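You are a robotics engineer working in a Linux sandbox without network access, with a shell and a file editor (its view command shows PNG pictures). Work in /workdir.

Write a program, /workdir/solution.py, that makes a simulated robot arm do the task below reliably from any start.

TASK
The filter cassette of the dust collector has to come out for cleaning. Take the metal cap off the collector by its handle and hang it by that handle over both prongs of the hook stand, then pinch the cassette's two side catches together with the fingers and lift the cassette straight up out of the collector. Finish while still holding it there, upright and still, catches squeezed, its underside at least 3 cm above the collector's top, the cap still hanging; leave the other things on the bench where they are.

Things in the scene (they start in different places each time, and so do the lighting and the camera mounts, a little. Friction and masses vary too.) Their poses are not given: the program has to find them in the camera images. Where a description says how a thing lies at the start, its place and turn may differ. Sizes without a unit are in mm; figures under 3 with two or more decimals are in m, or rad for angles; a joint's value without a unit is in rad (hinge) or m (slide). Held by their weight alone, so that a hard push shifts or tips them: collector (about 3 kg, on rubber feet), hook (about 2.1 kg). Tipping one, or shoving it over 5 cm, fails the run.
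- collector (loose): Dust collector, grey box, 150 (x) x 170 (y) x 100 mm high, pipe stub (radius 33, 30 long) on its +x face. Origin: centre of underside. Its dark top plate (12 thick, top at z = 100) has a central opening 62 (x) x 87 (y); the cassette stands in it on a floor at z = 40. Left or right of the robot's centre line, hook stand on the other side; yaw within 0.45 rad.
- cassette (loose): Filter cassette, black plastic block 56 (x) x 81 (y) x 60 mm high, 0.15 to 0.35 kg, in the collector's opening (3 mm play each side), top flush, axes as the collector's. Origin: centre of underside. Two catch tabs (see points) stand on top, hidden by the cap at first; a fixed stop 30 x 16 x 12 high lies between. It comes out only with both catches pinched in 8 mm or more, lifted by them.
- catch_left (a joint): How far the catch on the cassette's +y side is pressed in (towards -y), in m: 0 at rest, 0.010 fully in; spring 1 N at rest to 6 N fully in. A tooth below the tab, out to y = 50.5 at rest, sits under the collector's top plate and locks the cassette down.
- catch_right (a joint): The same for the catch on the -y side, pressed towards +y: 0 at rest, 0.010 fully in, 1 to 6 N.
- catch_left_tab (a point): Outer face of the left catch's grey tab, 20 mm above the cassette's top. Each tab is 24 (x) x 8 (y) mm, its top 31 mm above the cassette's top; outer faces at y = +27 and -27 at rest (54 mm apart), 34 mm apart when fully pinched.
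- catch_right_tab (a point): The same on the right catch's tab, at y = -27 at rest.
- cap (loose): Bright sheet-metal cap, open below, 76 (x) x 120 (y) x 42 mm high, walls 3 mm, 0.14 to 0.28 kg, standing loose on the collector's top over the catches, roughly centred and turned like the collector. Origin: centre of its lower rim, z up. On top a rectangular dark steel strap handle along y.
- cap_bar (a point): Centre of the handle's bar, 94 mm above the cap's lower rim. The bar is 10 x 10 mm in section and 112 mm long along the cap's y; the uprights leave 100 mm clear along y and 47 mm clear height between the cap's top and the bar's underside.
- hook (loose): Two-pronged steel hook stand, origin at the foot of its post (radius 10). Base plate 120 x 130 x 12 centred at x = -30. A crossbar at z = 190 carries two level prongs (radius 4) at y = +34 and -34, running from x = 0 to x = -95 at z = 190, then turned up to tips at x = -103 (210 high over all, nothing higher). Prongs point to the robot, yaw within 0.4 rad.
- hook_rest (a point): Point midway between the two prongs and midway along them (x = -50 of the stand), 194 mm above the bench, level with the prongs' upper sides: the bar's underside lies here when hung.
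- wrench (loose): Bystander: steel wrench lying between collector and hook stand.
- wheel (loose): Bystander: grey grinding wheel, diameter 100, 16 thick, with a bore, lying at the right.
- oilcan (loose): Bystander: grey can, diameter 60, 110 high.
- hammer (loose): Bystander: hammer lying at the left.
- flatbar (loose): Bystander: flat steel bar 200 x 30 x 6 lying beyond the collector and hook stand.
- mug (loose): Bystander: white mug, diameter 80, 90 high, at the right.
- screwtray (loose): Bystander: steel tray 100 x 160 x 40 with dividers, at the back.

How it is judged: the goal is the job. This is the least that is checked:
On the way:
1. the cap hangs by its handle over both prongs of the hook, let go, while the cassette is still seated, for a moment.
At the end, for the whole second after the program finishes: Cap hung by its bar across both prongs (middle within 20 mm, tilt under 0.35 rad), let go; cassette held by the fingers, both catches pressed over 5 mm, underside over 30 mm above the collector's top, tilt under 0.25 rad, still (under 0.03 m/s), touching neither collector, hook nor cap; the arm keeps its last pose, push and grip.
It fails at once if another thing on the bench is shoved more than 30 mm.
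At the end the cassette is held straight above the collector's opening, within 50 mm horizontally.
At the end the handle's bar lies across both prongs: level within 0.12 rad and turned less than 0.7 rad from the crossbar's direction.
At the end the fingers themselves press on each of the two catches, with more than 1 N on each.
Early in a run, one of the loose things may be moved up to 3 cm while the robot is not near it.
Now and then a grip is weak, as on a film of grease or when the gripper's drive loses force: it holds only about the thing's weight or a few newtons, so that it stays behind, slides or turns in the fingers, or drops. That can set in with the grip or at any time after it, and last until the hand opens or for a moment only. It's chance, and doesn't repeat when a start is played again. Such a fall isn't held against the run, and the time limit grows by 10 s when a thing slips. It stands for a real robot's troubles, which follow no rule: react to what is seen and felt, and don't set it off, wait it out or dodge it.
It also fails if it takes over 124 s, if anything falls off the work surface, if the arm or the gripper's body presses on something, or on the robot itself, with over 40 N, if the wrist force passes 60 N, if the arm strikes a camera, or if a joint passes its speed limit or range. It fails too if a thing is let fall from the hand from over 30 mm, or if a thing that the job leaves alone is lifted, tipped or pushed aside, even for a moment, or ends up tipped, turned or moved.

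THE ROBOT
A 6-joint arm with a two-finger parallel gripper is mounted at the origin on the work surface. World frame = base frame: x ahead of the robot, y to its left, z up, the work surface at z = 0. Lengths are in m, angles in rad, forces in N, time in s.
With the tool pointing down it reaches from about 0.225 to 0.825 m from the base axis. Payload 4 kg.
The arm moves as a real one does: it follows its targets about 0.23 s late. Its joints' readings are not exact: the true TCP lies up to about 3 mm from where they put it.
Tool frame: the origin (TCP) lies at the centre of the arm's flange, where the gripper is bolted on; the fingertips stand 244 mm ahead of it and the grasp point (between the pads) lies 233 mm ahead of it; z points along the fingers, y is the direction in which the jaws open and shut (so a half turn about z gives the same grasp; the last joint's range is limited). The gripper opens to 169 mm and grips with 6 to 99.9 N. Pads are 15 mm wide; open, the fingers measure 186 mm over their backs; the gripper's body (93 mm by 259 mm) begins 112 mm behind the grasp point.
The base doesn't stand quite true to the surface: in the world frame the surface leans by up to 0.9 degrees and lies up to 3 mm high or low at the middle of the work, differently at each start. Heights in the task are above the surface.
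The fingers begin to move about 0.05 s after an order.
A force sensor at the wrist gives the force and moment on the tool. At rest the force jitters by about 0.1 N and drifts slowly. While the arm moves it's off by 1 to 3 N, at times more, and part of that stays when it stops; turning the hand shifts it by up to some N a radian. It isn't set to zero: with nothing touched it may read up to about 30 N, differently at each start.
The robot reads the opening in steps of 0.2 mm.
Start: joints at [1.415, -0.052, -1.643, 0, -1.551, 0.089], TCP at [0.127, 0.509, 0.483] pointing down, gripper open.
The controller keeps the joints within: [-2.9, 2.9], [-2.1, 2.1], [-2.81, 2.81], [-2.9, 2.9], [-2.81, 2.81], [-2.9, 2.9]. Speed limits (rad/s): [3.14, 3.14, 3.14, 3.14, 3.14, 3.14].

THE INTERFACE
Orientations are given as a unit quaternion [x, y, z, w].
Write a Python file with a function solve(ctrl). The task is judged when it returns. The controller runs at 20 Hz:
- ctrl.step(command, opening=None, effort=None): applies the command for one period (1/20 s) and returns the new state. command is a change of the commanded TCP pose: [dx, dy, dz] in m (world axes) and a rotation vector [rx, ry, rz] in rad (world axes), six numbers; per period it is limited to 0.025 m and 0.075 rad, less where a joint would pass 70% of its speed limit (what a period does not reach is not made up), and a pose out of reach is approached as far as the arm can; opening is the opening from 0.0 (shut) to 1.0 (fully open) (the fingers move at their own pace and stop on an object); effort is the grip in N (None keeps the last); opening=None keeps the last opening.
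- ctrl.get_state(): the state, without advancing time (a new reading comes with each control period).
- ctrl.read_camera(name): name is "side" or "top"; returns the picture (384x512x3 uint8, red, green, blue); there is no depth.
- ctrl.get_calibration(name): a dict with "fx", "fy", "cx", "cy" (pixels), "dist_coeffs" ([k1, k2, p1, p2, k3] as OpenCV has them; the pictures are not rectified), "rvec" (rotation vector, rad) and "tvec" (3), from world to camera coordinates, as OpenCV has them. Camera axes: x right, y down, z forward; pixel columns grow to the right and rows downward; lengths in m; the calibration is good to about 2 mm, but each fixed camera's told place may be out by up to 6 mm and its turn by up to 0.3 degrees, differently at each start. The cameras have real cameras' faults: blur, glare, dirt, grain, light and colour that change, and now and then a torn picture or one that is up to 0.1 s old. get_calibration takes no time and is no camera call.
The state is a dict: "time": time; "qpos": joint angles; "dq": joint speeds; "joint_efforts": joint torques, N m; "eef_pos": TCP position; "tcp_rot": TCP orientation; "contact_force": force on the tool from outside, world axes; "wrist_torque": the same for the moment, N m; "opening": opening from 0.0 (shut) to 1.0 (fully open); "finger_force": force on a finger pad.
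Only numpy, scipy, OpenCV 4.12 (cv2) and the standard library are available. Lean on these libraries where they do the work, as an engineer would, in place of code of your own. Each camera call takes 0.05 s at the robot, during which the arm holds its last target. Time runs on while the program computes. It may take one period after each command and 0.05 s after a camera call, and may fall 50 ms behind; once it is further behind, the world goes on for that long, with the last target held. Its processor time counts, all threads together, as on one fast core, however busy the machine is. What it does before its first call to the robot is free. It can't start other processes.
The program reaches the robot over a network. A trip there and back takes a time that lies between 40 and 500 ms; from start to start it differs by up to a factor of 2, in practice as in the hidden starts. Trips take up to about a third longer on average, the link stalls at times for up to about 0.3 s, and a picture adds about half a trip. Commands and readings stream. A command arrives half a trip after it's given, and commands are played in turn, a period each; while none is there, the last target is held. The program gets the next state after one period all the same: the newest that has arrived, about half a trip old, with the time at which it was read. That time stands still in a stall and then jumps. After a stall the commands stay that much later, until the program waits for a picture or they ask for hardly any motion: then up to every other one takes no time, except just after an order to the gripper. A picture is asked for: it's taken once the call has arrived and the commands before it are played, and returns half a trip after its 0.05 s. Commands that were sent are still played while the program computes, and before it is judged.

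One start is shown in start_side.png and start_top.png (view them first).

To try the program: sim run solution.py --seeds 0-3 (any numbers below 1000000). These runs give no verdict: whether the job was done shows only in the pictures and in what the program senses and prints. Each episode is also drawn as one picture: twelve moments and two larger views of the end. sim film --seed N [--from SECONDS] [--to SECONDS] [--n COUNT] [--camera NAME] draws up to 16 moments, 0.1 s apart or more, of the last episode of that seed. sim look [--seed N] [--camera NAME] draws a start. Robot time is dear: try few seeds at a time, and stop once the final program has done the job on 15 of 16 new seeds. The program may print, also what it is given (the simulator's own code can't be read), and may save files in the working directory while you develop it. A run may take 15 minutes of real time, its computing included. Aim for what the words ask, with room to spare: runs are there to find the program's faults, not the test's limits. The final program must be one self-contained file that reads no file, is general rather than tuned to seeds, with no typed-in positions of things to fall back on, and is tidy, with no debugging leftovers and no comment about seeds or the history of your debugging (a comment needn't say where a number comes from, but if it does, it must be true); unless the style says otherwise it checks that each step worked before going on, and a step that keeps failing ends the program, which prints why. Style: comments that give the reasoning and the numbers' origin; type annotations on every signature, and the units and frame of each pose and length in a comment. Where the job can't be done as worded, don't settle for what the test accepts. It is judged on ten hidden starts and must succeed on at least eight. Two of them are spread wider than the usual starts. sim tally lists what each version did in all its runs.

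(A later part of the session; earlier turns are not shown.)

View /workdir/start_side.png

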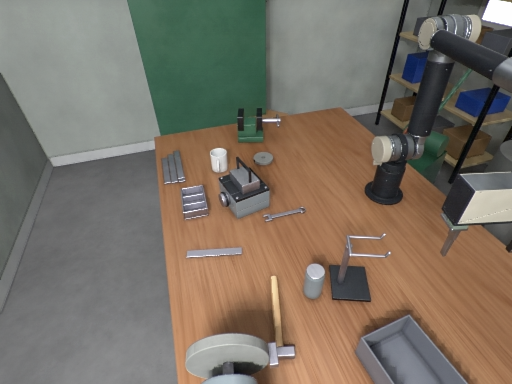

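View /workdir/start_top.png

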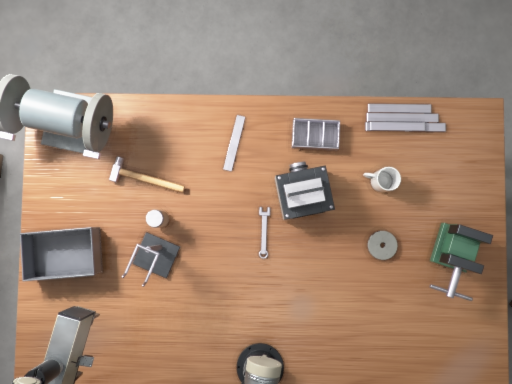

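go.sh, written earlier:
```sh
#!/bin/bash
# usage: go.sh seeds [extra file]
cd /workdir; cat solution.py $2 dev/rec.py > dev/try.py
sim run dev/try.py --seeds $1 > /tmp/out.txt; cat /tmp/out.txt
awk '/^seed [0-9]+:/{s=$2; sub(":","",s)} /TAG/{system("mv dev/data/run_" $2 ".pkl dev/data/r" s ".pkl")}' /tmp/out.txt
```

```bash
cd /workdir; cat > solution.py <<'E'
"""Hang the dust collector's cap on the hook stand, then lift the filter cassette out by its catches.

The told camera poses may be out by over 1 cm at the bench, while the handle clears the prongs by
about 1 cm. So the cameras are first fitted to pictures of the robot's own hand, which ties them to
the arm's readings. Things are then found by matching their known edges, which needs no colour
threshold and so copes with glare and changing light. Every grip is watched; after a slip the hand
backs off, finds the thing again and starts that step anew.

Lengths are in m, angles in rad, forces in N and times in s, unless a comment says mm or px. A pose
is a 4 x 4 matrix, in the world frame unless a comment names another. A thing's frame is the one in
the task. The hand frame has the tool's axes and its origin at the grasp point.
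"""
from __future__ import annotations

from dataclasses import dataclass
from typing import Any, Callable, Sequence

import cv2
import numpy as np
from scipy.optimize import least_squares
from scipy.spatial.transform import Rotation

cv2.setNumThreads(1)  # All threads' time is charged, so more of them gain nothing.

Array = np.ndarray
Vector = Sequence[float]
MM = 1e-3


class Failure(Exception):
    """The job can't go on."""


class Setback(Exception):
    """A step went wrong, and can be tried again after a fresh look."""


# ---------------------------------------------------------------------------------------- Geometry

def pose(position: Vector = (0, 0, 0), rotvec: Vector = (0, 0, 0)) -> Array:
    """Pose from a position (m) and a rotation vector (rad), both in the parent frame."""
    matrix = np.eye(4)
    matrix[:3, :3] = cv2.Rodrigues(np.asarray(rotvec, float))[0]
    matrix[:3, 3] = position
    return matrix


def planar(x: float, y: float, z: float, yaw: float = 0.0) -> Array:
    """Upright pose at x, y, z (m), turned by yaw (rad), in the parent frame."""
    return pose((x, y, z), (0, 0, yaw))


def apply(frame: Array, points: Array) -> Array:
    """Points (m) given in a frame, expressed in that frame's parent."""
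    return points @ frame[:3, :3].T + frame[:3, 3]


def relative(frame: Array, other: Array) -> Array:
    """The pose `other`, expressed in `frame`; both have the same parent."""
    return np.linalg.inv(frame) @ other


def rotvec_of(frame: Array) -> Array:
    """A pose's rotation vector (rad) in its parent frame."""
    return Rotation.from_matrix(frame[:3, :3]).as_rotvec()


def yaw_of(frame: Array) -> float:
    """Heading (rad) of a pose's x axis in its parent frame."""
    return float(np.arctan2(frame[1, 0], frame[0, 0]))


def tilt_of(frame: Array) -> float:
    """Angle (rad) between a pose's z axis and its parent's."""
    return float(np.arccos(np.clip(frame[2, 2], -1, 1)))


def bearing_of(frame: Array) -> float:
    """Direction (rad) in which a world pose lies, seen from the robot's base."""
    return float(np.arctan2(frame[1, 3], frame[0, 3]))


def facing(frame: Array, other: Array) -> Array:
    """Of a symmetric thing's two equal poses, half a turn apart, the one that heads more like `other`."""
    return frame if frame[:3, 0] @ other[:3, 0] >= 0 else frame @ planar(0, 0, 0, np.pi)


def unit(vectors: Array) -> Array:
    """Vectors scaled to length 1."""
    return vectors / np.maximum(np.linalg.norm(vectors, axis=-1, keepdims=True), 1e-12)


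def describe(frame: Array) -> str:
    """A pose in words, for the log."""
    return f"{(frame[:3, 3] / MM).round(1)} mm, yaw {yaw_of(frame):.2f}, tilt {tilt_of(frame):.2f}"


# ------------------------------------------------------------------------------------- Edge models

class Shape:
    """A thing's edges as sample points. It is built in mm and kept in m, in the thing's frame."""

    def __init__(self) -> None:
        self.spacing = 8.0  # mm between samples: 2 to 3 px
        # A row: point, tangent, normals of the two faces that meet there, and the outline flag.
        self.samples = np.zeros((0, 13))
        self.solids: list[Array] = []  # Low and high corners of the boxes that block the view.

    def edge(self, a: Vector, b: Vector, normal_1: Vector, normal_2: Vector, outline: bool = False) -> Shape:
        """Add the edge from a to b (mm). An outline edge shows only where it bounds the silhouette."""
        span = np.subtract(b, a, dtype=float)
        count = max(1, round(float(np.linalg.norm(span)) / self.spacing))
        rows = [np.r_[(a + u * span) * MM, unit(span), normal_1, normal_2, outline]
                for u in (np.arange(count) + 0.5) / count]
        self.samples = np.vstack([self.samples, rows])
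        return self

    def box(self, low: Vector, high: Vector, outline: bool = False, omit: str = "") -> Shape:
        """Add a box between two corners (mm), without the edges of the faces in `omit`, such as "-z"."""
        corners, axes = np.array([low, high], float), np.eye(3)
        self.solids.append(corners * MM)
        for i, j in ((0, 1), (1, 2), (2, 0)):
            for si, sj in np.ndindex(2, 2):
                if "-+"[si] + "xyz"[i] not in omit and "-+"[sj] + "xyz"[j] not in omit:
                    ends = corners.copy()
                    ends[:, i], ends[:, j] = corners[si, i], corners[sj, j]
                    self.edge(*ends, axes[i] * (2 * si - 1), axes[j] * (2 * sj - 1), outline)
        return self

    def rod(self, a: Vector, b: Vector, radius: float) -> Shape:
        """Add a round rod from a to b (mm, as the radius), as the outline of a twelve-sided prism."""
        along = unit(np.subtract(b, a))
        across = unit(np.cross(along, np.eye(3)[np.argmin(abs(along))]))
        ring = Rotation.from_rotvec(np.outer(np.arange(24) * np.pi / 12, along)).apply(across)
        for k in range(0, 24, 2):
            self.edge(a + radius * ring[k], b + radius * ring[k], ring[k - 1], ring[k + 1], True)
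        return self

    def hides(self, frame: Array, points: Array, eye: Array) -> Array:
        """Which points this shape, at pose `frame`, hides from the eye (all world, m)."""
        inverse = np.linalg.inv(frame)
        start = apply(inverse, points)
        ray = apply(inverse, eye) - start + 1e-12
        hidden = np.zeros(len(points), bool)
        for low, high in self.solids:  # Shrunk a little, so that a box doesn't hide its own edges.
            a, b = (low + 0.7 * MM - start) / ray, (high - 0.7 * MM - start) / ray
            hidden |= np.maximum(np.minimum(a, b).max(1), 0) < np.maximum(a, b).min(1)
        return hidden

    def visible(self, frame: Array, eye: Array, others: Obstacles = ()) -> tuple[Array, Array]:
        """Points (m) and tangents, in the thing's frame, that show from the eye (world, m)."""
        rows = self.samples
        view = unit(apply(np.linalg.inv(frame), eye) - rows[:, :3])
        along, face_1, face_2 = ((view * rows[:, k:k + 3]).sum(1) for k in (3, 6, 9))
        shows = np.where(rows[:, 12] > 0, (face_1 > 0) ^ (face_2 > 0), (face_1 > 0) | (face_2 > 0))
        rows = rows[shows & (abs(along) < 0.9)]  # An edge seen end-on has no direction in the picture.
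        points = apply(frame, rows[:, :3])
        hidden = np.any([shape.hides(place, points, eye) for shape, place in [(self, frame), *others]], axis=0)
        return rows[~hidden, :3], rows[~hidden, 3:6]


Obstacles = Sequence[tuple[Shape, Array]]  # Shapes that may block the view, with their world poses.


def add_cap(shape: Shape, z: float) -> Shape:
    """Add the cap, with the task's sizes and its rim at height z (mm) of the shape's frame."""
    shape.box((-38, -60, z), (38, 60, z + 42)).box((-5, -56, z + 89), (5, 56, z + 99), True)
    for y in (-56, 50):
        shape.box((-5, y, z + 42), (5, y + 6, z + 89), True, "-z+z")
    return shape


def collector_shape() -> Shape:
    """The task's sizes (mm). The lowest edges are left out, as they lie in the box's own shadow."""
    return Shape().box((-75, -85, 88), (75, 85, 100), True).box((-75, -85, 4), (75, 85, 88), omit="-z")


def cassette_shape(pressed: float) -> Shape:
    """The task's sizes (mm), with each catch pressed in by so many mm."""
    shape = Shape().box((-28, -40.5, 0), (28, 40.5, 60))
    shape.spacing = 3.0  # The grey tabs show much better than the black block, so they count for more.
    for y in (19 - pressed, pressed - 27):
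        shape.box((-12, y, 61), (12, y + 8, 91), True)
    return shape


def hook_shape() -> Shape:
    """The task's sizes (mm)."""
    shape = Shape().box((-90, -65, 0), (30, 65, 12), True)
    shape.rod((0, 0, 12), (0, 0, 185), 10).rod((0, -34, 190), (0, 34, 190), 4)
    for y in (-34, 34):
        shape.rod((0, y, 190), (-95, y, 190), 4).rod((-95, y, 190), (-103, y, 206), 4)
    return shape


def hand_shape() -> Shape:
    """The gripper's light housing and dark end caps (mm, hand frame), as measured in camera pictures."""
    shape, top, bottom, up = Shape(), -234, -137, (0, 0, -1)
    for sign in (-1, 1):
        side, x = (sign, 0, 0), 30 * sign
        shape.edge((x, -124, top), (x, 124, top), up, side).edge((x, -124, bottom), (x, 124, bottom), side, side)
        for y in (-124, 124):
            shape.edge((x, y, top), (x, y, bottom), side, side)
        for y in (123.5 * sign, 129 * sign):
            shape.edge((-30, y, top), (30, y, top), up, up)
    shape.solids.append(np.array([(-30, -129, top), (30, 129, bottom + 7)]) * MM)
    return shape


CAP = add_cap(Shape(), 0)
COLLECTOR = collector_shape()
CAPPED_COLLECTOR = add_cap(collector_shape(), 100)
CASSETTE, PINCHED_CASSETTE = cassette_shape(0), cassette_shape(10)
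HOOK = hook_shape()
HAND = hand_shape()


# ------------------------------------------------------------------------------------------ Vision

# Support is the mean edge evidence along a model's visible edges. In practice pictures a thing at
# its true pose scored 0.3 to 0.7, and a pose with nothing there about 0.1 or less.
FAINT, SEEN, CLEAR = 0.15, 0.25, 0.40


class Camera:
    """A pinhole camera for the undistorted pictures."""

    def __init__(self, calibration: dict[str, Any]) -> None:
        c = calibration
        self.matrix = np.array([[c["fx"], 0, c["cx"]], [0, c["fy"], c["cy"]], [0, 0, 1]])  # px
        self.maps = cv2.initUndistortRectifyMap(self.matrix, np.asarray(c["dist_coeffs"], float), None,
                                                self.matrix, (512, 384), cv2.CV_32FC1)
        self.told = pose(c["tvec"], c["rvec"])  # The world's pose in the camera frame, as told ...
        self.from_world = self.told  # ... and as corrected by calibrate().

    @property
    def eye(self) -> Array:
        """The camera's position (world, m)."""
        return np.linalg.inv(self.from_world)[:3, 3]

    def project(self, points: Array) -> Array:
        """Pixels of points (world, m)."""
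        rays = apply(self.from_world, points) @ self.matrix.T
        return rays[:, :2] / rays[:, 2:]

    def edges(self, frame: Array, points: Array, tangents: Array) -> tuple[Array, Array]:
        """Pixels and in-picture normals of edge samples (m) given in the frame with world pose `frame`."""
        pixels = self.project(apply(frame, points))
        along = unit(self.project(apply(frame, points + MM * tangents)) - pixels)
        return pixels, along[:, ::-1] * (-1, 1)


class Picture:
    """An undistorted picture and its field of edge directions."""

    def __init__(self, camera: Camera, rgb: Array) -> None:
        self.camera = camera
        self.image = cv2.remap(rgb.astype(np.float32), *camera.maps, cv2.INTER_CUBIC,
                               borderMode=cv2.BORDER_REPLICATE)
        smooth = cv2.GaussianBlur(self.image, (0, 0), 0.6)
        gx, gy = cv2.Scharr(smooth, -1, 1, 0, scale=1 / 32), cv2.Scharr(smooth, -1, 0, 1, scale=1 / 32)
        xx, yy, xy = (cv2.transform(a * b, np.ones((1, 3))) for a, b in ((gx, gx), (gy, gy), (gx, gy)))
        # The colour structure tensor, relative to the contrast nearby: a pale edge in glare counts
        # like a bold one, and grain, which has no direction, averages to nothing.
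        contrast = cv2.GaussianBlur(np.sqrt(xx + yy), (0, 0), 6) + 1.0
        total = xx + yy + (1.5 * contrast) ** 2
        self.sharp = cv2.merge([(xx - yy) / total, 2 * xy / total])
        self.blurred = cv2.GaussianBlur(self.sharp, (0, 0), 1.0)

    def evidence(self, pixels: Array, normals: Array, blurred: bool = False) -> Array:
        """From -1 to 1: how well n edges with these normals fit at m places each (n x m x 2, px)."""
        field = cv2.remap(self.blurred if blurred else self.sharp, pixels.astype(np.float32), None,
                          cv2.INTER_LINEAR)
        nx, ny = normals.T[:, :, None].astype(np.float32)
        return field[..., 0] * (nx * nx - ny * ny) + field[..., 1] * (2 * nx * ny)

    def nearest_edges(self, pixels: Array, normals: Array, reach: float) -> tuple[Array, Array]:
        """The steepest colour step within `reach` (px) along each normal: its pixel and strength."""
        steps = np.arange(-reach - 1, reach + 1.01, 0.25)
        line = pixels[:, None] + steps[:, None] * normals[:, None]
        along = (normals[:, ::-1] * (1, -1))[:, None]
        profile = sum(cv2.remap(self.image, (line + k * along).astype(np.float32), None, cv2.INTER_CUBIC)
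                      for k in (-1, 0, 1))
        slope = np.linalg.norm(profile[:, 4:] - profile[:, :-4], axis=2)
        before, here, after, steps = slope[:, :-2], slope[:, 1:-1], slope[:, 2:], steps[3:-3]
        merit = here * (here > before) * (here >= after) * np.exp(-(steps / reach) ** 2)
        best = np.arange(len(pixels)), merit.argmax(1)
        exists = merit[best] > 0
        vertex = 0.125 * (before - after)[best] / np.minimum((before - 2 * here + after)[best], -1e-6)
        found = pixels + np.where(exists, steps[best[1]] + vertex, 0)[:, None] * normals
        return found, np.clip(self.evidence(found[:, None], normals)[:, 0], 0, 1) * exists


@dataclass
class Sighting:
    """Model points (m, the thing's frame) matched to edges (px) of one picture."""

    camera: Camera
    points: Array
    pixels: Array
    normals: Array
    weights: Array

    def residuals(self, frame: Array) -> Array:
        """Weighted gaps (px) between the edges found and those of the thing at this world pose."""
        gaps = self.camera.project(apply(frame, self.points)) - self.pixels
        return (gaps * self.normals).sum(1) * self.weights

    def misfit(self, frame: Array) -> float:
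        """Root mean square (px) of those gaps."""
        return float(np.linalg.norm(self.residuals(frame)) / np.linalg.norm(self.weights))


def observe(picture: Picture, shape: Shape, frame: Array, slack: float, turn: float = 0.0,
            others: Obstacles = ()) -> Sighting | None:
    """Match a shape that is within `slack` (px) and `turn` (rad of yaw) of the world pose `frame`."""
    camera = picture.camera
    points, tangents = shape.visible(frame, camera.eye, others)
    if len(points) < 12:
        return None
    # Bar and prongs are only 3 px wide, so a descent could settle on their wrong side: try every shift.
    steps = np.arange(-slack, slack + 0.01, 0.5)
    shifts = np.stack(np.meshgrid(steps, steps), -1).reshape(-1, 2)
    options = []
    for yaw in np.linspace(-turn, turn, 1 + 2 * round(turn / 0.025)):
        pixels, normals = camera.edges(frame @ planar(0, 0, 0, yaw), points, tangents)
        scores = picture.evidence(pixels[:, None] + shifts, normals).mean(0)
        options.append((scores.max(), pixels + shifts[scores.argmax()], normals))
    score, pixels, normals = options[np.argmax([option[0] for option in options])]
    if score < FAINT:
        return None
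    # Shift, scale and turn the outline onto the edges; matches that disagree lose their weight.
    for reach in (1.5, 1.25):
        found, strength = picture.nearest_edges(pixels, normals, reach)
        lever = (pixels - pixels.mean(0)) / 20
        motions = np.dstack([np.broadcast_to(np.eye(2), (len(lever), 2, 2)), lever, lever[:, ::-1] * (-1, 1)])
        design, gaps = (motions * normals[:, :, None]).sum(1), ((found - pixels) * normals).sum(1)
        amounts = np.zeros(4)
        for _ in range(4):
            weights = strength / (1 + ((design @ amounts - gaps) / 0.5) ** 2)
            amounts = np.linalg.solve(design.T * weights @ design + 0.5 * np.eye(4), design.T * weights @ gaps)
        pixels = pixels + motions @ amounts
    return Sighting(camera, points, found, normals, np.sqrt(weights))


@dataclass
class Fit:
    """A thing's world pose and the pictures' support for it."""

    frame: Array
    support: float


def best_of(fits: Sequence[Fit]) -> Fit:
    """The fit with the most support."""
    return fits[int(np.argmax([fit.support for fit in fits]))]


def refine(pictures: Sequence[Picture], shape: Shape, guess: Array, spread: Vector, slack: float,
           turn: float = 0.0, others: Obstacles = ()) -> Fit:
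    """Fit a world pose near `guess`; `spread` is how far it may be out (3 x m, 3 x rad, its own frame)."""
    spread, offset, frame = np.asarray(spread), np.zeros(6), guess
    seen: list[Sighting] = []

    def residuals(x: Array) -> Array:
        moved = guess @ pose(x[:3], x[3:])
        return np.concatenate([x / spread] + [sighting.residuals(moved) for sighting in seen])

    for window in ((slack, turn), (1.0, 0.0)):
        seen = [s for picture in pictures if (s := observe(picture, shape, frame, *window, others))]
        offset = least_squares(residuals, offset, x_scale=spread, method="lm", max_nfev=30).x
        frame = guess @ pose(offset[:3], offset[3:])
    scores = []
    for picture in pictures:
        points, tangents = shape.visible(frame, picture.camera.eye, others)
        if len(points):
            pixels, normals = picture.camera.edges(frame, points, tangents)
            scores.extend(picture.evidence(pixels[:, None], normals).ravel())
    return Fit(frame, float(np.sum(scores)) / max(len(scores), 40))  # A few samples prove little.


def search(pictures: Sequence[Picture], shape: Shape, rest: Array, x_range: Vector, y_range: Vector,
           yaws: Array) -> list[Array]:
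    """Likely world poses, best first, of a shape slid (m) and turned (rad) from the world pose `rest`."""
    xs, ys = (np.arange(*span, 8 * MM) for span in (x_range, y_range))
    frames, merits = [], []
    # Within a tile of under 0.3 m the same edges show, in nearly the same directions.
    for tile_x in np.array_split(xs, -(-len(xs) // 36)):
        for tile_y in np.array_split(ys, -(-len(ys) // 36)):
            grid = np.stack(np.meshgrid(tile_x, tile_y, [0.0]), -1).reshape(-1, 3)
            middle = grid.mean(0)
            for yaw in yaws:
                frame, scores = planar(*middle, yaw) @ rest, np.zeros(len(grid))
                for picture in pictures:
                    camera = picture.camera
                    points, tangents = (rows[::2] for rows in shape.visible(frame, camera.eye))
                    rays = (apply(camera.from_world @ frame, points) @ camera.matrix.T).astype(np.float32)
                    slides = ((grid - middle) @ (camera.matrix @ camera.from_world[:3, :3]).T).astype(np.float32)
                    u, v, depth = (rays[:, k, None] + slides[:, k] for k in range(3))
                    normals = camera.edges(frame, points, tangents)[1]
                    scores += picture.evidence(cv2.merge([u / depth, v / depth]), normals, True).mean(0)
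                frames.append(planar(*grid[scores.argmax()], yaw) @ rest)
                merits.append(scores.max())
    return [frames[k] for k in np.argsort(merits)[::-1]]


def calibrate(camera: Camera, views: Sequence[tuple[Picture, Array]]) -> bool:
    """Correct a camera's pose from pictures of the hand at known world poses; True if two agree."""
    spread = np.repeat([4 * MM, 0.003], 3)  # m and rad: about 0.6 of the stated 6 mm and 0.3 degrees
    seen: list[tuple[Sighting, Array]] = []

    def residuals(x: Array) -> Array:
        camera.from_world = pose(x[:3], x[3:]) @ camera.told
        return np.concatenate([x / spread] + [sighting.residuals(hand) for sighting, hand in seen])

    camera.from_world = camera.told
    for slack in (7.0, 1.5):  # px; the stated errors add up to about 6 px at the hand
        seen = [(s, hand) for picture, hand in views if (s := observe(picture, HAND, hand, slack))]
        while True:
            residuals(least_squares(residuals, np.zeros(6), x_scale=spread, method="lm").x)
            misfits = [sighting.misfit(hand) for sighting, hand in seen]
            if max(misfits, default=0) < 0.9:  # px; sound pictures gave up to 0.6
                break
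            del seen[int(np.argmax(misfits))]
    return len(seen) >= 2


# --------------------------------------------------------------------------------------------- Arm

PERIOD = 0.05
HAND_IN_TOOL = planar(0, 0, 233 * MM)
FULL_OPENING = 169 * MM
BUMP = 14.0  # N; well above the sensor's 1 to 3 N of error in motion, and far below the 60 N limit


class Arm:
    """Straight moves of the hand, and waits that allow for the link's delay."""

    def __init__(self, ctrl: Any) -> None:
        self.ctrl = ctrl
        self.state = ctrl.get_state()
        self.target = self.hand  # The commanded world pose of the hand.
        self.held_width = 0.0  # m; while a thing is carried, a smaller opening means it is lost.

    @property
    def hand(self) -> Array:
        """The hand's world pose as last read."""
        return pose(self.state["eef_pos"], Rotation.from_quat(self.state["tcp_rot"]).as_rotvec()) @ HAND_IN_TOOL

    @property
    def opening(self) -> float:
        """The gap between the pads (m)."""
        return self.state["opening"] * FULL_OPENING

    def step(self, goal: Array | None = None, **grip: float) -> None:
        """One period, towards the hand's world pose `goal` or holding still."""
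        goal = self.target if goal is None else goal
        old, new = (frame @ np.linalg.inv(HAND_IN_TOOL) for frame in (self.target, goal))
        self.target = goal
        self.state = self.ctrl.step(np.r_[new[:3, 3] - old[:3, 3], rotvec_of(new @ np.linalg.inv(old))], **grip)

    def check(self, calm_force: Array | None) -> None:
        """Raise a setback if the load is gone, or the force is far from `calm_force` (world, N)."""
        if self.opening < self.held_width:
            self.held_width = 0.0
            raise Setback("it slipped out of the fingers")
        if calm_force is not None and np.linalg.norm(self.state["contact_force"] - calm_force) > BUMP:
            # The target is ahead of the hand by the delay, so take it back as fast as is allowed.
            back = self.hand[:3, 3] - self.target[:3, 3]
            back += 3 * MM * unit(back)
            count = int(np.linalg.norm(back) / 0.02) + 1
            for _ in range(count):
                self.step(pose(back / count) @ self.target)
            raise Setback("the hand ran into something")

    def move(self, goal: Array, speed: float = 0.28, calm_force: Array | None = None) -> None:
        """Send the hand straight to a world pose, at up to this mean speed (m/s)."""
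        start = self.target
        shift, turn = goal[:3, 3] - start[:3, 3], rotvec_of(relative(start, goal))
        distance, angle = np.linalg.norm(shift), np.linalg.norm(turn)
        # A cosine ramp peaks at 1.57 times its mean: under the controller's 0.5 m/s and 1.5 rad/s.
        # The square roots keep the accelerations to about 1 m/s^2 and 6 rad/s^2.
        duration = max(distance / speed, 2.2 * np.sqrt(distance), angle / 0.85, 0.9 * np.sqrt(angle), PERIOD)
        count = int(np.ceil(duration / PERIOD))
        for u in (1 - np.cos(np.pi * np.arange(1, count + 1) / count)) / 2:
            self.step(pose(u * shift) @ start @ pose(rotvec=u * turn))
            self.check(calm_force)

    def wait(self, done: Callable[[], bool], timeout: float, calm_force: Array | None = None) -> bool:
        """Hold until `done` is true of three readings running; False if the time (s) runs out first."""
        streak, deadline = 0, self.state["time"] + timeout
        while streak < 3 and self.state["time"] < deadline:
            before = self.state["time"]
            self.step()
            self.check(calm_force)
            if self.state["time"] > before:  # In a stall the same reading comes again.
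                streak = streak + 1 if done() else 0
        return streak == 3

    def is_still(self) -> bool:
        """Whether the hand moves at less than about 5 mm/s."""
        return bool(np.abs(self.state["dq"]).max() < 0.008)

    def reach(self, goal: Array, speed: float = 0.28, calm_force: Array | None = None) -> None:
        """Move to a world pose and come to rest there."""
        def arrived() -> bool:
            return self.is_still() and np.linalg.norm(self.hand[:3, 3] - goal[:3, 3]) < 4 * MM

        self.move(goal, speed, calm_force)
        if not self.wait(arrived, 2.5, calm_force):
            self.target = self.hand
            raise Setback("the hand did not get to its goal")

    def travel(self, goal: Array) -> None:
        """Reach a world pose in free space, then count on from the reading, so that no offset builds up."""
        self.reach(goal)
        self.target = self.hand

    def nudge(self, shift: Array) -> None:
        """Shift the hand by a few mm (world, m) and wait until that has taken effect."""
        start, force = self.hand[:3, 3], self.state["contact_force"]

        def taken() -> bool:
            moved = (self.hand[:3, 3] - start) @ shift > 0.4 * shift @ shift
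            return self.is_still() and (moved or np.linalg.norm(self.state["contact_force"] - force) > 2)

        self.move(pose(shift) @ self.target)
        self.wait(taken, 1.5)

    def force(self) -> Array:
        """The wrist force (world, N, with the sensor's offset), averaged over three periods."""
        readings = []
        for _ in range(3):
            self.step()
            readings.append(self.state["contact_force"])
        return np.mean(readings, axis=0)

    def open(self, width: float, wait: bool = True) -> None:
        """Let go, and set the gap between the pads (m)."""
        self.held_width = 0.0
        self.step(opening=width / FULL_OPENING)
        if wait and not self.wait(lambda: abs(self.opening - width) < 2 * MM, 3.0):
            raise Setback("the fingers did not open")

    def close(self, effort: float) -> None:
        """Close with this grip (N) and wait until the fingers have stopped."""
        widths = [self.opening]

        def stopped() -> bool:
            widths.append(self.opening)
            return widths[0] - widths[-1] > 3 * MM and abs(widths[-1] - widths[-2]) < 0.5 * MM

        self.step(opening=0.0, effort=effort)
        self.wait(stopped, 2.5)

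    def feel_down(self, down: Array, stride: float, count: int) -> bool:
        """Lower the load in strides (m) along `down` (world) until it rests on something; True if so.

        The arm is stiff (about 8 N/mm was measured) and its readings come late, so the force is read
        at rest after each stride. 1.2 N is just under the weight of the lightest load.
        """
        free = self.force()
        for _ in range(count):
            self.nudge(stride * down)
            if (free - self.force()) @ down > 1.2:
                return True
        return False


# --------------------------------------------------------------------------------------------- Job

TRIES = 4
GRIP = 20.0  # N; over three times the catches' 6 N, and many times either load's weight
DOWN = pose(rotvec=(np.pi, 0, 0))  # The hand pointing down, its jaws along the parent frame's y.

# World poses of the hand. At this height the fingertips pass 39 mm above the hook, the tallest thing.
TRAVEL_Z = 0.26
LOOKOUT = planar(0.28, 0, TRAVEL_Z) @ DOWN  # Drawn in, clear of both cameras' view of the work.
SHOW_HAND = [planar(0.52, y, TRAVEL_Z, np.pi / 2) @ DOWN for y in (0.22, -0.22)]  # Broadside to "side".
REACHABLE = (0.26, 0.83), (-0.55, 0.55)  # World x and y ranges searched for things.

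# How far a pose may be from its guess: x, y, z (m) and turns about them (rad), in the thing's frame.
ON_BENCH = (0.03, 0.03, 4 * MM, 0.008, 0.008, 0.2)  # The bench is up to 3 mm off and leans 0.016 rad.
SLID = (0.02, 0.02, 0.3 * MM, 0.002, 0.002, 0.1)  # Still on the same surface.
FALLEN = (0.02, 0.02, 0.015, 0.2, 0.2, 0.2)
CAP_IN_HAND = (2 * MM, 1.5 * MM, 8 * MM, 0.03, 0.01, 0.01)  # A load slides down and turns about the
CASSETTE_IN_HAND = (2 * MM, 1 * MM, 8 * MM, 0.01, 0.05, 0.01)  # jaws' axis; the pads fix the rest.

# Heights in the collector's frame, from the task.
COLLECTOR_TOP, COLLECTOR_FLOOR = 100 * MM, 40 * MM

# Heights in the cap's frame. The bar is held 5 mm deeper than the pads' middle, 16 mm from the tips.
BAR_Z, CAP_GRASP_Z = 94 * MM, 89 * MM
CAP_OPENING = 38 * MM  # 14 mm of room on either side of the bar

# Places of the cap's origin in the hook's frame; the bar's underside is 89 mm above that origin.
HUNG_X = -59 * MM  # Midway between the cap touching the post (-48) and 20 mm from hook_rest (-70).
HUNG_Z = (194 - 89) * MM
# The bar passes the tips from 210 up, and the cap's top passes under the prongs up to 233. Keeping
# to the upper end leaves room for the bar to slide down in the fingers. The rim clears the tabs too.
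ENTRY_Z = (227 - 89) * MM
CARRY_Z = 148 * MM  # 17 mm above the tabs
FRONT_X = -180 * MM  # The cap is 39 mm short of the tips.
BESIDE_Y = 150 * MM  # However it is turned, the cap is 40 mm from the nearer prong.

# Heights in the cassette's frame: the tabs reach from 60 to 91 mm, and the fingertips stay at 68 mm.
CASSETTE_GRASP = planar(0, 0, 79 * MM) @ DOWN
CASSETTE_OPENING = 78 * MM  # 12 mm of room outside each tab
PINCHED = (25 * MM, 36 * MM)  # Gap between the pads: at 36 mm even the lesser catch is 8 mm in.
RAISED_Z = COLLECTOR_TOP + 50 * MM  # The cassette's underside at the end, in the collector's frame.


class Job:
    """The steps of the task, and the world poses last seen."""

    def __init__(self, ctrl: Any) -> None:
        self.ctrl = ctrl
        self.arm = Arm(ctrl)
        self.cameras = {name: Camera(ctrl.get_calibration(name)) for name in ("side", "top")}
        self.collector = self.hook = self.cap = np.eye(4)  # Set by survey().

    def say(self, text: str) -> None:
        """Log a line."""
        print(f"{self.arm.state['time']:5.1f} s  {text}")

    def look(self, *names: str) -> list[Picture]:
        """Pictures from these cameras, or from both."""
        images = {name: self.ctrl.read_camera(name) for name in names or self.cameras}
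        self.arm.state = self.ctrl.get_state()
        return [Picture(self.cameras[name], image) for name, image in images.items()]

    def stand_back(self, opening: float, bearing: float = 0.0) -> None:
        """Rise, set the opening (m) and go to the lookout, swung round the base by `bearing` (rad)."""
        arm = self.arm
        if arm.target[2, 3] < TRAVEL_Z - 0.01:
            arm.move(planar(0, 0, TRAVEL_Z - arm.target[2, 3]) @ arm.target)
        arm.open(opening, wait=False)
        arm.travel(planar(0, 0, 0, bearing) @ LOOKOUT)

    def grip_is_firm(self) -> bool:
        """Whether the pads press with most of the force that was asked for."""
        return self.arm.state["finger_force"] > 0.75 * GRIP

    def retry(self, what: str, step: Callable[[], None]) -> None:
        """Run a step until it passes without a setback."""
        for attempt in range(1, TRIES + 1):
            try:
                return step()
            except Setback as setback:
                self.say(f"{what}, try {attempt}: {setback}")
        raise Failure(f"{what} failed {TRIES} times")

    def run(self) -> None:
        """The whole job."""
        self.retry("calibrating the cameras", self.calibrate_cameras)
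        self.retry("finding the things", self.survey)
        self.retry("hanging the cap", self.hang_cap)
        self.retry("lifting the cassette", self.lift_cassette)

    # Seeing

    def calibrate_cameras(self) -> None:
        """Show the hand on both sides of the work and at the lookout, and fit the cameras to it."""
        self.arm.open(CAP_OPENING, wait=False)
        views = []
        for goal in (*SHOW_HAND, LOOKOUT):
            self.arm.travel(goal)
            self.pictures = self.look()
            views += [(picture, self.arm.hand) for picture in self.pictures]
        for name, camera in self.cameras.items():
            if not calibrate(camera, [view for view in views if view[0].camera is camera]):
                raise Setback(f"the {name} camera did not show the hand clearly")

    def fresh_pictures(self) -> list[Picture]:
        """The pictures just taken at the lookout if they are unused, otherwise new ones."""
        pictures, self.pictures = self.pictures or self.look(), []
        return pictures

    def survey(self) -> None:
        """Find the hook, the collector and the cap on it."""
        pictures = self.fresh_pictures()
        yaws = np.arange(-0.7, 0.71, 0.1)  # rad; the stated 0.45 and some to spare
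        hook, both = (best_of([refine(pictures, shape, guess, ON_BENCH, 4, 0.075)
                               for guess in search(pictures, shape, np.eye(4), *REACHABLE, yaws)[:3]])
                      for shape in (HOOK, CAPPED_COLLECTOR))
        # The cap is only roughly centred, so each of the two gets a fit of its own.
        guess = planar(*both.frame[:2, 3], 0, yaw_of(both.frame))
        cap_guess = both.frame @ planar(0, 0, COLLECTOR_TOP)
        collector = refine(pictures, COLLECTOR, guess, ON_BENCH, 4, 0.075, [(CAP, cap_guess)])
        cap = refine(pictures, CAP, collector.frame @ planar(0, 0, COLLECTOR_TOP),
                     (0.01, 0.01, 1.5 * MM, 0.003, 0.003, 0.1), 4, 0.1)
        for name, fit in (("hook", hook), ("collector", collector), ("cap", cap)):
            self.say(f"{name} at {describe(fit.frame)}, support {fit.support:.2f}")
            if fit.support < SEEN:
                raise Setback(f"the {name} was not found")
        self.hook, self.collector, self.cap = hook.frame, collector.frame, cap.frame

    def follow(self, pictures: Sequence[Picture], shape: Shape, frame: Array, others: Obstacles = ()) -> Array:
        """The world pose now of a thing last seen at `frame`, which may have been slid 3 cm (14 px)."""
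        fit = refine(pictures, shape, frame, SLID, 14, 0.1, [(HAND, self.arm.hand), *others])
        if fit.support < SEEN:
            raise Setback(f"a thing is no longer to be seen near {describe(frame)}")
        change = relative(frame, fit.frame)
        if np.linalg.norm(change[:3, 3]) < 3 * MM and abs(yaw_of(change)) < 0.04:
            return frame  # Within the scatter of a fit; the first one, unobstructed, is the better.
        self.say(f"a thing has moved to {describe(fit.frame)}")
        return fit.frame

    def find_cap(self, pictures: Sequence[Picture], near: Array) -> Fit:
        """The cap: hung, back where it was, or fallen around `near` (world, m)."""
        others = [(COLLECTOR, self.collector), (HAND, self.arm.hand)]
        hung = self.hook @ planar(HUNG_X, 0, HUNG_Z)
        fits = [refine(pictures, CAP, guess, FALLEN, 7, 0.1, others) for guess in (hung, self.cap)]
        area = [(middle - 0.14, middle + 0.14) for middle in near[:2]]
        upright = [planar(0, 0, self.collector[2, 3] + z) for z in (0, COLLECTOR_TOP)]
        # Otherwise it leans on the tabs or on the hook's base, with its middle raised.
        leaning = [pose((0, 0, z), lean) @ rest for rest, z in zip(upright, (8 * MM, 20 * MM))
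                   for lean in ((0.3, 0, 0), (-0.3, 0, 0), (0, 0.35, 0), (0, -0.35, 0))]
        for rests in (upright, leaning):
            if best_of(fits).support < CLEAR:
                for rest in rests:
                    for guess in search(pictures, CAP, rest, *area, np.arange(0, np.pi, 0.13))[:2]:
                        rough = refine(pictures, CAP, guess, FALLEN, 4, 0.075, others)
                        fits.append(refine(pictures, CAP, rough.frame, FALLEN, 2, 0.0, others))
        return best_of(fits)

    def find_cassette(self, pictures: Sequence[Picture]) -> Fit:
        """The cassette: seated, caught part of the way in, or standing on the collector's top."""
        others = [(COLLECTOR, self.collector), (HAND, self.arm.hand)]
        return best_of([refine(pictures, CASSETTE, self.collector @ planar(0, 0, z),
                               (4 * MM, 4 * MM, 5 * MM, 0.03, 0.03, 0.05), 3, 0.05, others)
                        for z in np.linspace(COLLECTOR_FLOOR, COLLECTOR_TOP, 7)])

    def load_in_hand(self, pictures: Sequence[Picture], shape: Shape, grasp: Array, spread: Vector) -> Array:
        """The hand's pose in the load's frame as seen now, given that it was `grasp` at first."""
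        hand = self.arm.hand
        fit = refine(pictures, shape, hand @ np.linalg.inv(grasp), spread, 8, 0.0,
                     [(HAND, hand), (COLLECTOR, self.collector)])
        self.say(f"load off by {describe(grasp @ relative(hand, fit.frame))}, support {fit.support:.2f}")
        return relative(fit.frame, hand) if fit.support > SEEN else grasp

    # The cap

    def cap_is_hung(self) -> bool:
        """Whether the cap, as last seen, hangs on both prongs with room to spare on each limit."""
        cap = relative(self.hook, facing(self.cap, self.hook))
        bar = apply(cap, np.array([0, 0, BAR_Z - 5 * MM])) - (-50 * MM, 0, 194 * MM)  # from hook_rest
        return bool(np.linalg.norm(bar) < 17 * MM and abs(bar[2]) < 6 * MM and abs(cap[2, 1]) < 0.08
                    and tilt_of(cap) < 0.25 and abs(yaw_of(cap)) < 0.4)

    def hang_cap(self) -> None:
        """One try at hanging the cap. Whatever happens, it ends with a look at where the cap is."""
        trouble = "the cap does not hang as it should"
        try:
            self.carry_cap(self.grasp_cap())
        except Setback as setback:
            trouble = str(setback)
            if self.arm.held_width:
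                raise Failure(f"{trouble} with the cap in it") from setback
        near = self.arm.hand
        self.arm.open(CAP_OPENING)
        # The lookout would hide a cap that fell close to the base.
        close_in = np.hypot(*near[:2, 3]) < 0.42 and relative(self.hook, near)[0, 3] < -0.1
        self.stand_back(CAP_OPENING, bearing_of(near) - np.copysign(0.9, near[1, 3]) if close_in else 0.0)
        for _ in range(2):
            self.pictures = self.look()
            cap = self.find_cap(self.pictures, near[:3, 3])
            self.say(f"cap at {describe(relative(self.hook, cap.frame))} from the hook, support {cap.support:.2f}")
            if cap.support > SEEN:
                break
        else:
            raise Failure(f"{trouble}, and the cap is not to be seen standing anywhere near")
        self.cap = cap.frame
        if not self.cap_is_hung():
            raise Setback(trouble)

    def grasp_cap(self) -> Array:
        """Grip the bar from above; returns the hand's pose in the cap's frame."""
        arm = self.arm
        # The pads square the cap up about its bar, so the jaws can be level however it leans.
        cap = facing(self.cap, self.hook)
        across = unit(np.cross(cap[:3, 1], (0, 0, 1)))
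        squared = cap @ planar(0, 0, BAR_Z)
        squared[:3, :3] = np.c_[across, cap[:3, 1], np.cross(across, cap[:3, 1])]
        squared = squared @ planar(0, 0, -BAR_Z)
        # Of the two equal grasps, take the one that keeps the last joint nearer its middle.
        twist = sum(bearing_of(frame) - yaw_of(frame) for frame in (squared, self.hook))
        grasp = planar(0, 0, CAP_GRASP_Z, np.copysign(np.pi / 2, twist)) @ DOWN
        goal = squared @ grasp
        arm.travel(planar(0, 0, TRAVEL_Z - goal[2, 3]) @ goal)
        self.cap = self.follow(self.look("side"), CAP, cap, [(COLLECTOR, self.collector)])
        goal = self.cap @ relative(cap, goal)
        arm.move(planar(0, 0, TRAVEL_Z - goal[2, 3]) @ goal)
        arm.reach(goal, 0.07, arm.state["contact_force"])
        for _ in range(TRIES):
            arm.close(GRIP)
            if not 7 * MM < arm.opening < 14 * MM:
                raise Setback(f"the fingers closed to {arm.opening / MM:.1f} mm, not on the 10 mm bar")
            if self.grip_is_firm():
                arm.held_width = 5 * MM
                return grasp
            self.say("the grip on the bar is weak; gripping again")
            arm.open(CAP_OPENING)
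        raise Setback("the grip stays weak")

    def carry_cap(self, grasp: Array) -> None:
        """Take the cap round to the front of the hook, over the tips and down onto the prongs."""
        arm = self.arm
        start = arm.target @ np.linalg.inv(grasp)  # The cap's world pose.
        x, y, z = relative(self.hook, start)[:3, 3]
        if FRONT_X + 0.02 < x < 0 and abs(y) < 0.11:
            # It is on or under the prongs: out to the front first, just clear of what it rests on.
            z = ENTRY_Z if z > 0.07 else z + 0.02
            arm.move(self.hook @ planar(x, y, z, yaw_of(relative(self.hook, start))) @ grasp, 0.06)
            x, y = FRONT_X, 0.0
            arm.move(self.hook @ planar(x, y, z) @ grasp, 0.06)
        else:
            rise = max(CARRY_Z + start[2, 3] - z - start[2, 3] + 0 * z, 0) if False else max(CARRY_Z - z, 0.03)
            arm.reach(planar(0, 0, rise) @ arm.target, 0.1)
            if not self.grip_is_firm():
                self.set_cap_down(start, self.load_in_hand(self.look("side"), CAP, grasp, CAP_IN_HAND))
                arm.open(CAP_OPENING)
                raise Setback("the grip went weak, so the cap was put back")
        if x > FRONT_X:
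            side = np.copysign(max(abs(y), BESIDE_Y), y)
            if abs(y) < BESIDE_Y - 0.01:
                arm.move(self.hook @ planar(x, side, CARRY_Z) @ grasp, 0.2)
            arm.move(self.hook @ planar(FRONT_X, np.copysign(BESIDE_Y, y), CARRY_Z) @ grasp, 0.22)
        arm.reach(self.hook @ planar(FRONT_X, 0, CARRY_Z) @ grasp, 0.22)
        pictures = self.look("side")
        grasp = self.load_in_hand(pictures, CAP, grasp, CAP_IN_HAND)
        self.hook = self.follow(pictures, HOOK, self.hook)
        calm = arm.state["contact_force"]
        arm.move(self.hook @ planar(FRONT_X + 0.04, 0, ENTRY_Z) @ grasp, 0.1)
        arm.move(self.hook @ planar(HUNG_X, 0, ENTRY_Z) @ grasp, 0.07, calm)
        self.set_cap_down(self.hook @ planar(HUNG_X, 0, HUNG_Z), grasp)
        arm.open(CAP_OPENING)

    def set_cap_down(self, place: Array, grasp: Array) -> None:
        """Lower the cap, held with the hand at `grasp` in its frame, until it rests at a world pose."""
        self.arm.reach(place @ planar(0, 0, 2.5 * MM) @ grasp, 0.04, self.arm.state["contact_force"])
        if not self.arm.feel_down(-place[:3, 2], 1.5 * MM, 6):
            raise Setback("nothing was felt under the cap")

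    # The cassette

    def lift_cassette(self) -> None:
        """One try at pinching the catches and raising the cassette."""
        arm = self.arm
        if not self.pictures:
            arm.open(CASSETTE_OPENING)
            self.stand_back(CASSETTE_OPENING)
        pictures = self.fresh_pictures()
        self.collector = self.follow(pictures, COLLECTOR, self.collector)
        found = self.find_cassette(pictures)
        seat = relative(self.collector, found.frame)
        self.say(f"cassette at {describe(seat)} from the collector, support {found.support:.2f}")
        if seat[2, 3] < COLLECTOR_FLOOR + 6 * MM:
            seat = planar(0, 0, COLLECTOR_FLOOR)
        goal = self.collector @ seat @ CASSETTE_GRASP
        arm.open(CASSETTE_OPENING, wait=False)
        arm.travel(planar(0, 0, TRAVEL_Z - goal[2, 3]) @ goal)
        arm.reach(goal, 0.08, arm.state["contact_force"])
        calm = arm.force()
        self.pinch(calm)
        x, y, _ = seat[:3, 3]
        arm.reach(self.collector @ planar(x, y, RAISED_Z) @ CASSETTE_GRASP, 0.06, calm)
        grasp = self.load_in_hand(self.look("side"), PINCHED_CASSETTE, CASSETTE_GRASP, CASSETTE_IN_HAND)
        arm.wait(arm.is_still, 1.0)
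        if self.grip_is_firm() and arm.opening < PINCHED[1] and grasp[2, 3] < CASSETTE_GRASP[2, 3] + 7 * MM:
            return
        arm.reach(self.collector @ planar(x, y, COLLECTOR_TOP + 3 * MM) @ grasp, 0.05, calm)
        if not arm.feel_down(-self.collector[:3, 2], 3 * MM, 3):
            arm.reach(self.collector @ planar(x, y, COLLECTOR_FLOOR + 24 * MM) @ grasp, 0.03, calm)
        raise Setback("the grip went weak, so the cassette was put back")

    def pinch(self, calm: Array) -> None:
        """Press both catches in, with the hand centred on them; `calm` is the free force (world, N)."""
        arm = self.arm
        jaws = arm.target[:3, 1]
        for _ in range(TRIES):
            arm.close(GRIP)
            for _ in range(6):
                # Off centre by more than the cassette's play, the hand is pushed towards the middle.
                push = (arm.force() - calm) @ jaws
                if abs(push) < 3.0:
                    break
                arm.nudge(np.copysign(MM, push) * jaws)
            self.say(f"pinched to {arm.opening / MM:.1f} mm with {arm.state['finger_force']:.1f} N, {(arm.state['contact_force'] - calm).round(1)}")
            if arm.opening < PINCHED[0]:
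                raise Setback("the fingers missed the tabs")
            if arm.opening < PINCHED[1] and self.grip_is_firm():
                arm.held_width = PINCHED[0]
                return
            arm.open(CASSETTE_OPENING)
        raise Setback("the catches do not go in")


def solve(ctrl: Any) -> None:
    """Do the job, or print why it had to be given up."""
    job = Job(ctrl)
    try:
        job.run()
        job.say("done: the cap hangs and the cassette is held above the collector")
    except Failure as failure:
        job.say(f"giving up: {failure}")
E
python3 - <<'E'
s=open('/workdir/solution.py').read()
s=s.replace("rise = max(CARRY_Z + start[2, 3] - z - start[2, 3] + 0 * z, 0) if False else max(CARRY_Z - z, 0.03)","rise = max(CARRY_Z - z, 0.03)")
s=s.replace("shape.solids.append(np.array([(-30, -129, top), (30, 129, bottom + 7)]) * MM)","shape.solids.append(np.array([(-30, -129, top), (30, 129, bottom + 7)]) * MM)  # with the dark base")
open('/workdir/solution.py','w').write(s)
E
dev/go.sh 1-4
```

```text
seed 1: ran (46.58 s, 1.54 s of it while the program computed)
  peaks (forces smoothed over 0.04 s; joint_speed as a share of its limit): {'wrist_N': 8.35, 'joint_speed': 0.55}
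  printed:
    TAG 82744
     11.2 s  hook at [457.7 319.8   3.2] mm, yaw -0.08, tilt 0.01, support 0.45
     11.2 s  collector at [ 465.  -137.7    4.9] mm, yaw 0.41, tilt 0.00, support 0.47
     11.2 s  cap at [ 468.4 -140.3  102.8] mm, yaw 0.36, tilt 0.00, support 0.49
     24.3 s  load off by [-0.9 -0.2  0.2] mm, yaw -0.00, tilt 0.01, support 0.47
     35.6 s  cap at [-58.3   1.3 103.9] mm, yaw -0.01, tilt 0.01 from the hook, support 0.41
     35.6 s  cassette at [-0.9  0.4 38.4] mm, yaw -0.01, tilt 0.00 from the collector, support 0.40
     41.8 s  pinched to 31.3 mm with 20.0 N, [-0.   0.   8.3]
     44.8 s  load off by [-1.7  0.3 -2.4] mm, yaw -0.00, tilt 0.01, support 0.23
     45.0 s  done: the cap hangs and the cassette is held above the collector
seed 2: ran (50.47 s, 1.82 s of it while the program computed)
  peaks (forces smoothed over 0.04 s; joint_speed as a share of its limit): {'wrist_N': 7.64, 'joint_speed': 0.55}
  printed:
    TAG 50703
     13.4 s  hook at [ 591.1 -110.4   -1.8] mm, yaw -0.36, tilt 0.01, support 0.42
     13.4 s  collector at [596.1 158.4   4. ] mm, yaw -0.37, tilt 0.00, support 0.51
     13.4 s  cap at [598.4 157.3 102. ] mm, yaw -0.31, tilt 0.00, support 0.56
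     26.0 s  load off by [ 0.1 -0.2 -1.4] mm, yaw -0.00, tilt 0.00, support 0.42
     38.4 s  cap at [-55.8  -1.4 103.1] mm, yaw 0.01, tilt 0.03 from the hook, support 0.43
     38.4 s  cassette at [ 1.4  1.5 38.9] mm, yaw -0.01, tilt 0.00 from the collector, support 0.58
     45.1 s  pinched to 31.3 mm with 20.0 N, [-0.3 -0.2  7.6]
     48.5 s  load off by [ 3.2  0.  -2.9] mm, yaw 0.00, tilt 0.02, support 0.34
     48.7 s  done: the cap hangs and the cassette is held above the collector
seed 3: ran (46.81 s, 1.66 s of it while the program computed)
  peaks (forces smoothed over 0.04 s; joint_speed as a share of its limit): {'wrist_N': 9.19, 'joint_speed': 0.54}
  printed:
    TAG 93365
     12.0 s  hook at [540.  148.   -0.6] mm, yaw -0.28, tilt 0.01, support 0.47
     12.0 s  collector at [ 4.743e+02 -1.197e+02  3.000e-01] mm, yaw 0.07, tilt 0.01, support 0.42
     12.0 s  cap at [ 473.2 -118.7   98.3] mm, yaw 0.05, tilt 0.01, support 0.51
     24.4 s  load off by [ 1.  -0.2 -0.6] mm, yaw -0.00, tilt 0.01, support 0.35
     35.5 s  cap at [-59.4   2.6 101.9] mm, yaw -0.01, tilt 0.00 from the hook, support 0.40
     35.5 s  cassette at [-1.9 -2.3 36.2] mm, yaw 0.00, tilt 0.01 from the collector, support 0.58
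     41.7 s  pinched to 31.3 mm with 20.0 N, [-0.   0.   9.1]
     45.0 s  load off by [-1.9  0.2 -4.9] mm, yaw -0.00, tilt 0.01, support 0.27
     45.1 s  done: the cap hangs and the cassette is held above the collector
seed 4: ran (46.84 s, 2.69 s of it while the program computed)
  peaks (forces smoothed over 0.04 s; joint_speed as a share of its limit): {'wrist_N': 13.06, 'joint_speed': 0.59}
  printed:
    TAG 09547
     11.3 s  hook at [ 543.3 -260.4    3.9] mm, yaw -0.26, tilt 0.00, support 0.51
     11.3 s  collector at [574.4 281.6   4.2] mm, yaw -0.38, tilt 0.00, support 0.45
     11.3 s  cap at [579.8 289.2 102.6] mm, yaw -0.33, tilt 0.00, support 0.58
     24.0 s  load off by [ 0.2 -0.1  3.3] mm, yaw -0.00, tilt 0.01, support 0.28
     33.3 s  cap at [-56.5   9.9 123.9] mm, yaw -3.13, tilt 0.50 from the hook, support 0.40
     33.3 s  hanging the cap, try 1: the cap does not hang as it should
     38.2 s  a thing has moved to [ 493.  -231.1  130.7] mm, yaw -0.29, tilt 0.49
     45.3 s  load off by [ 1.5 -0.5  0.8] mm, yaw -0.01, tilt 0.01, support 0.31
     45.3 s  giving up: a thing is no longer to be seen near [ 543.3 -260.4    3.9] mm, yaw -0.26, tilt 0.00 with the cap in it
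seed 1 drawn, picture: /workdir/pics/film_34_1.png
seed 2 drawn, picture: /workdir/pics/film_34_2.png
seed 3 drawn, picture: /workdir/pics/film_34_3.png
seed 4 drawn, picture: /workdir/pics/film_34_4.png
4 run
```

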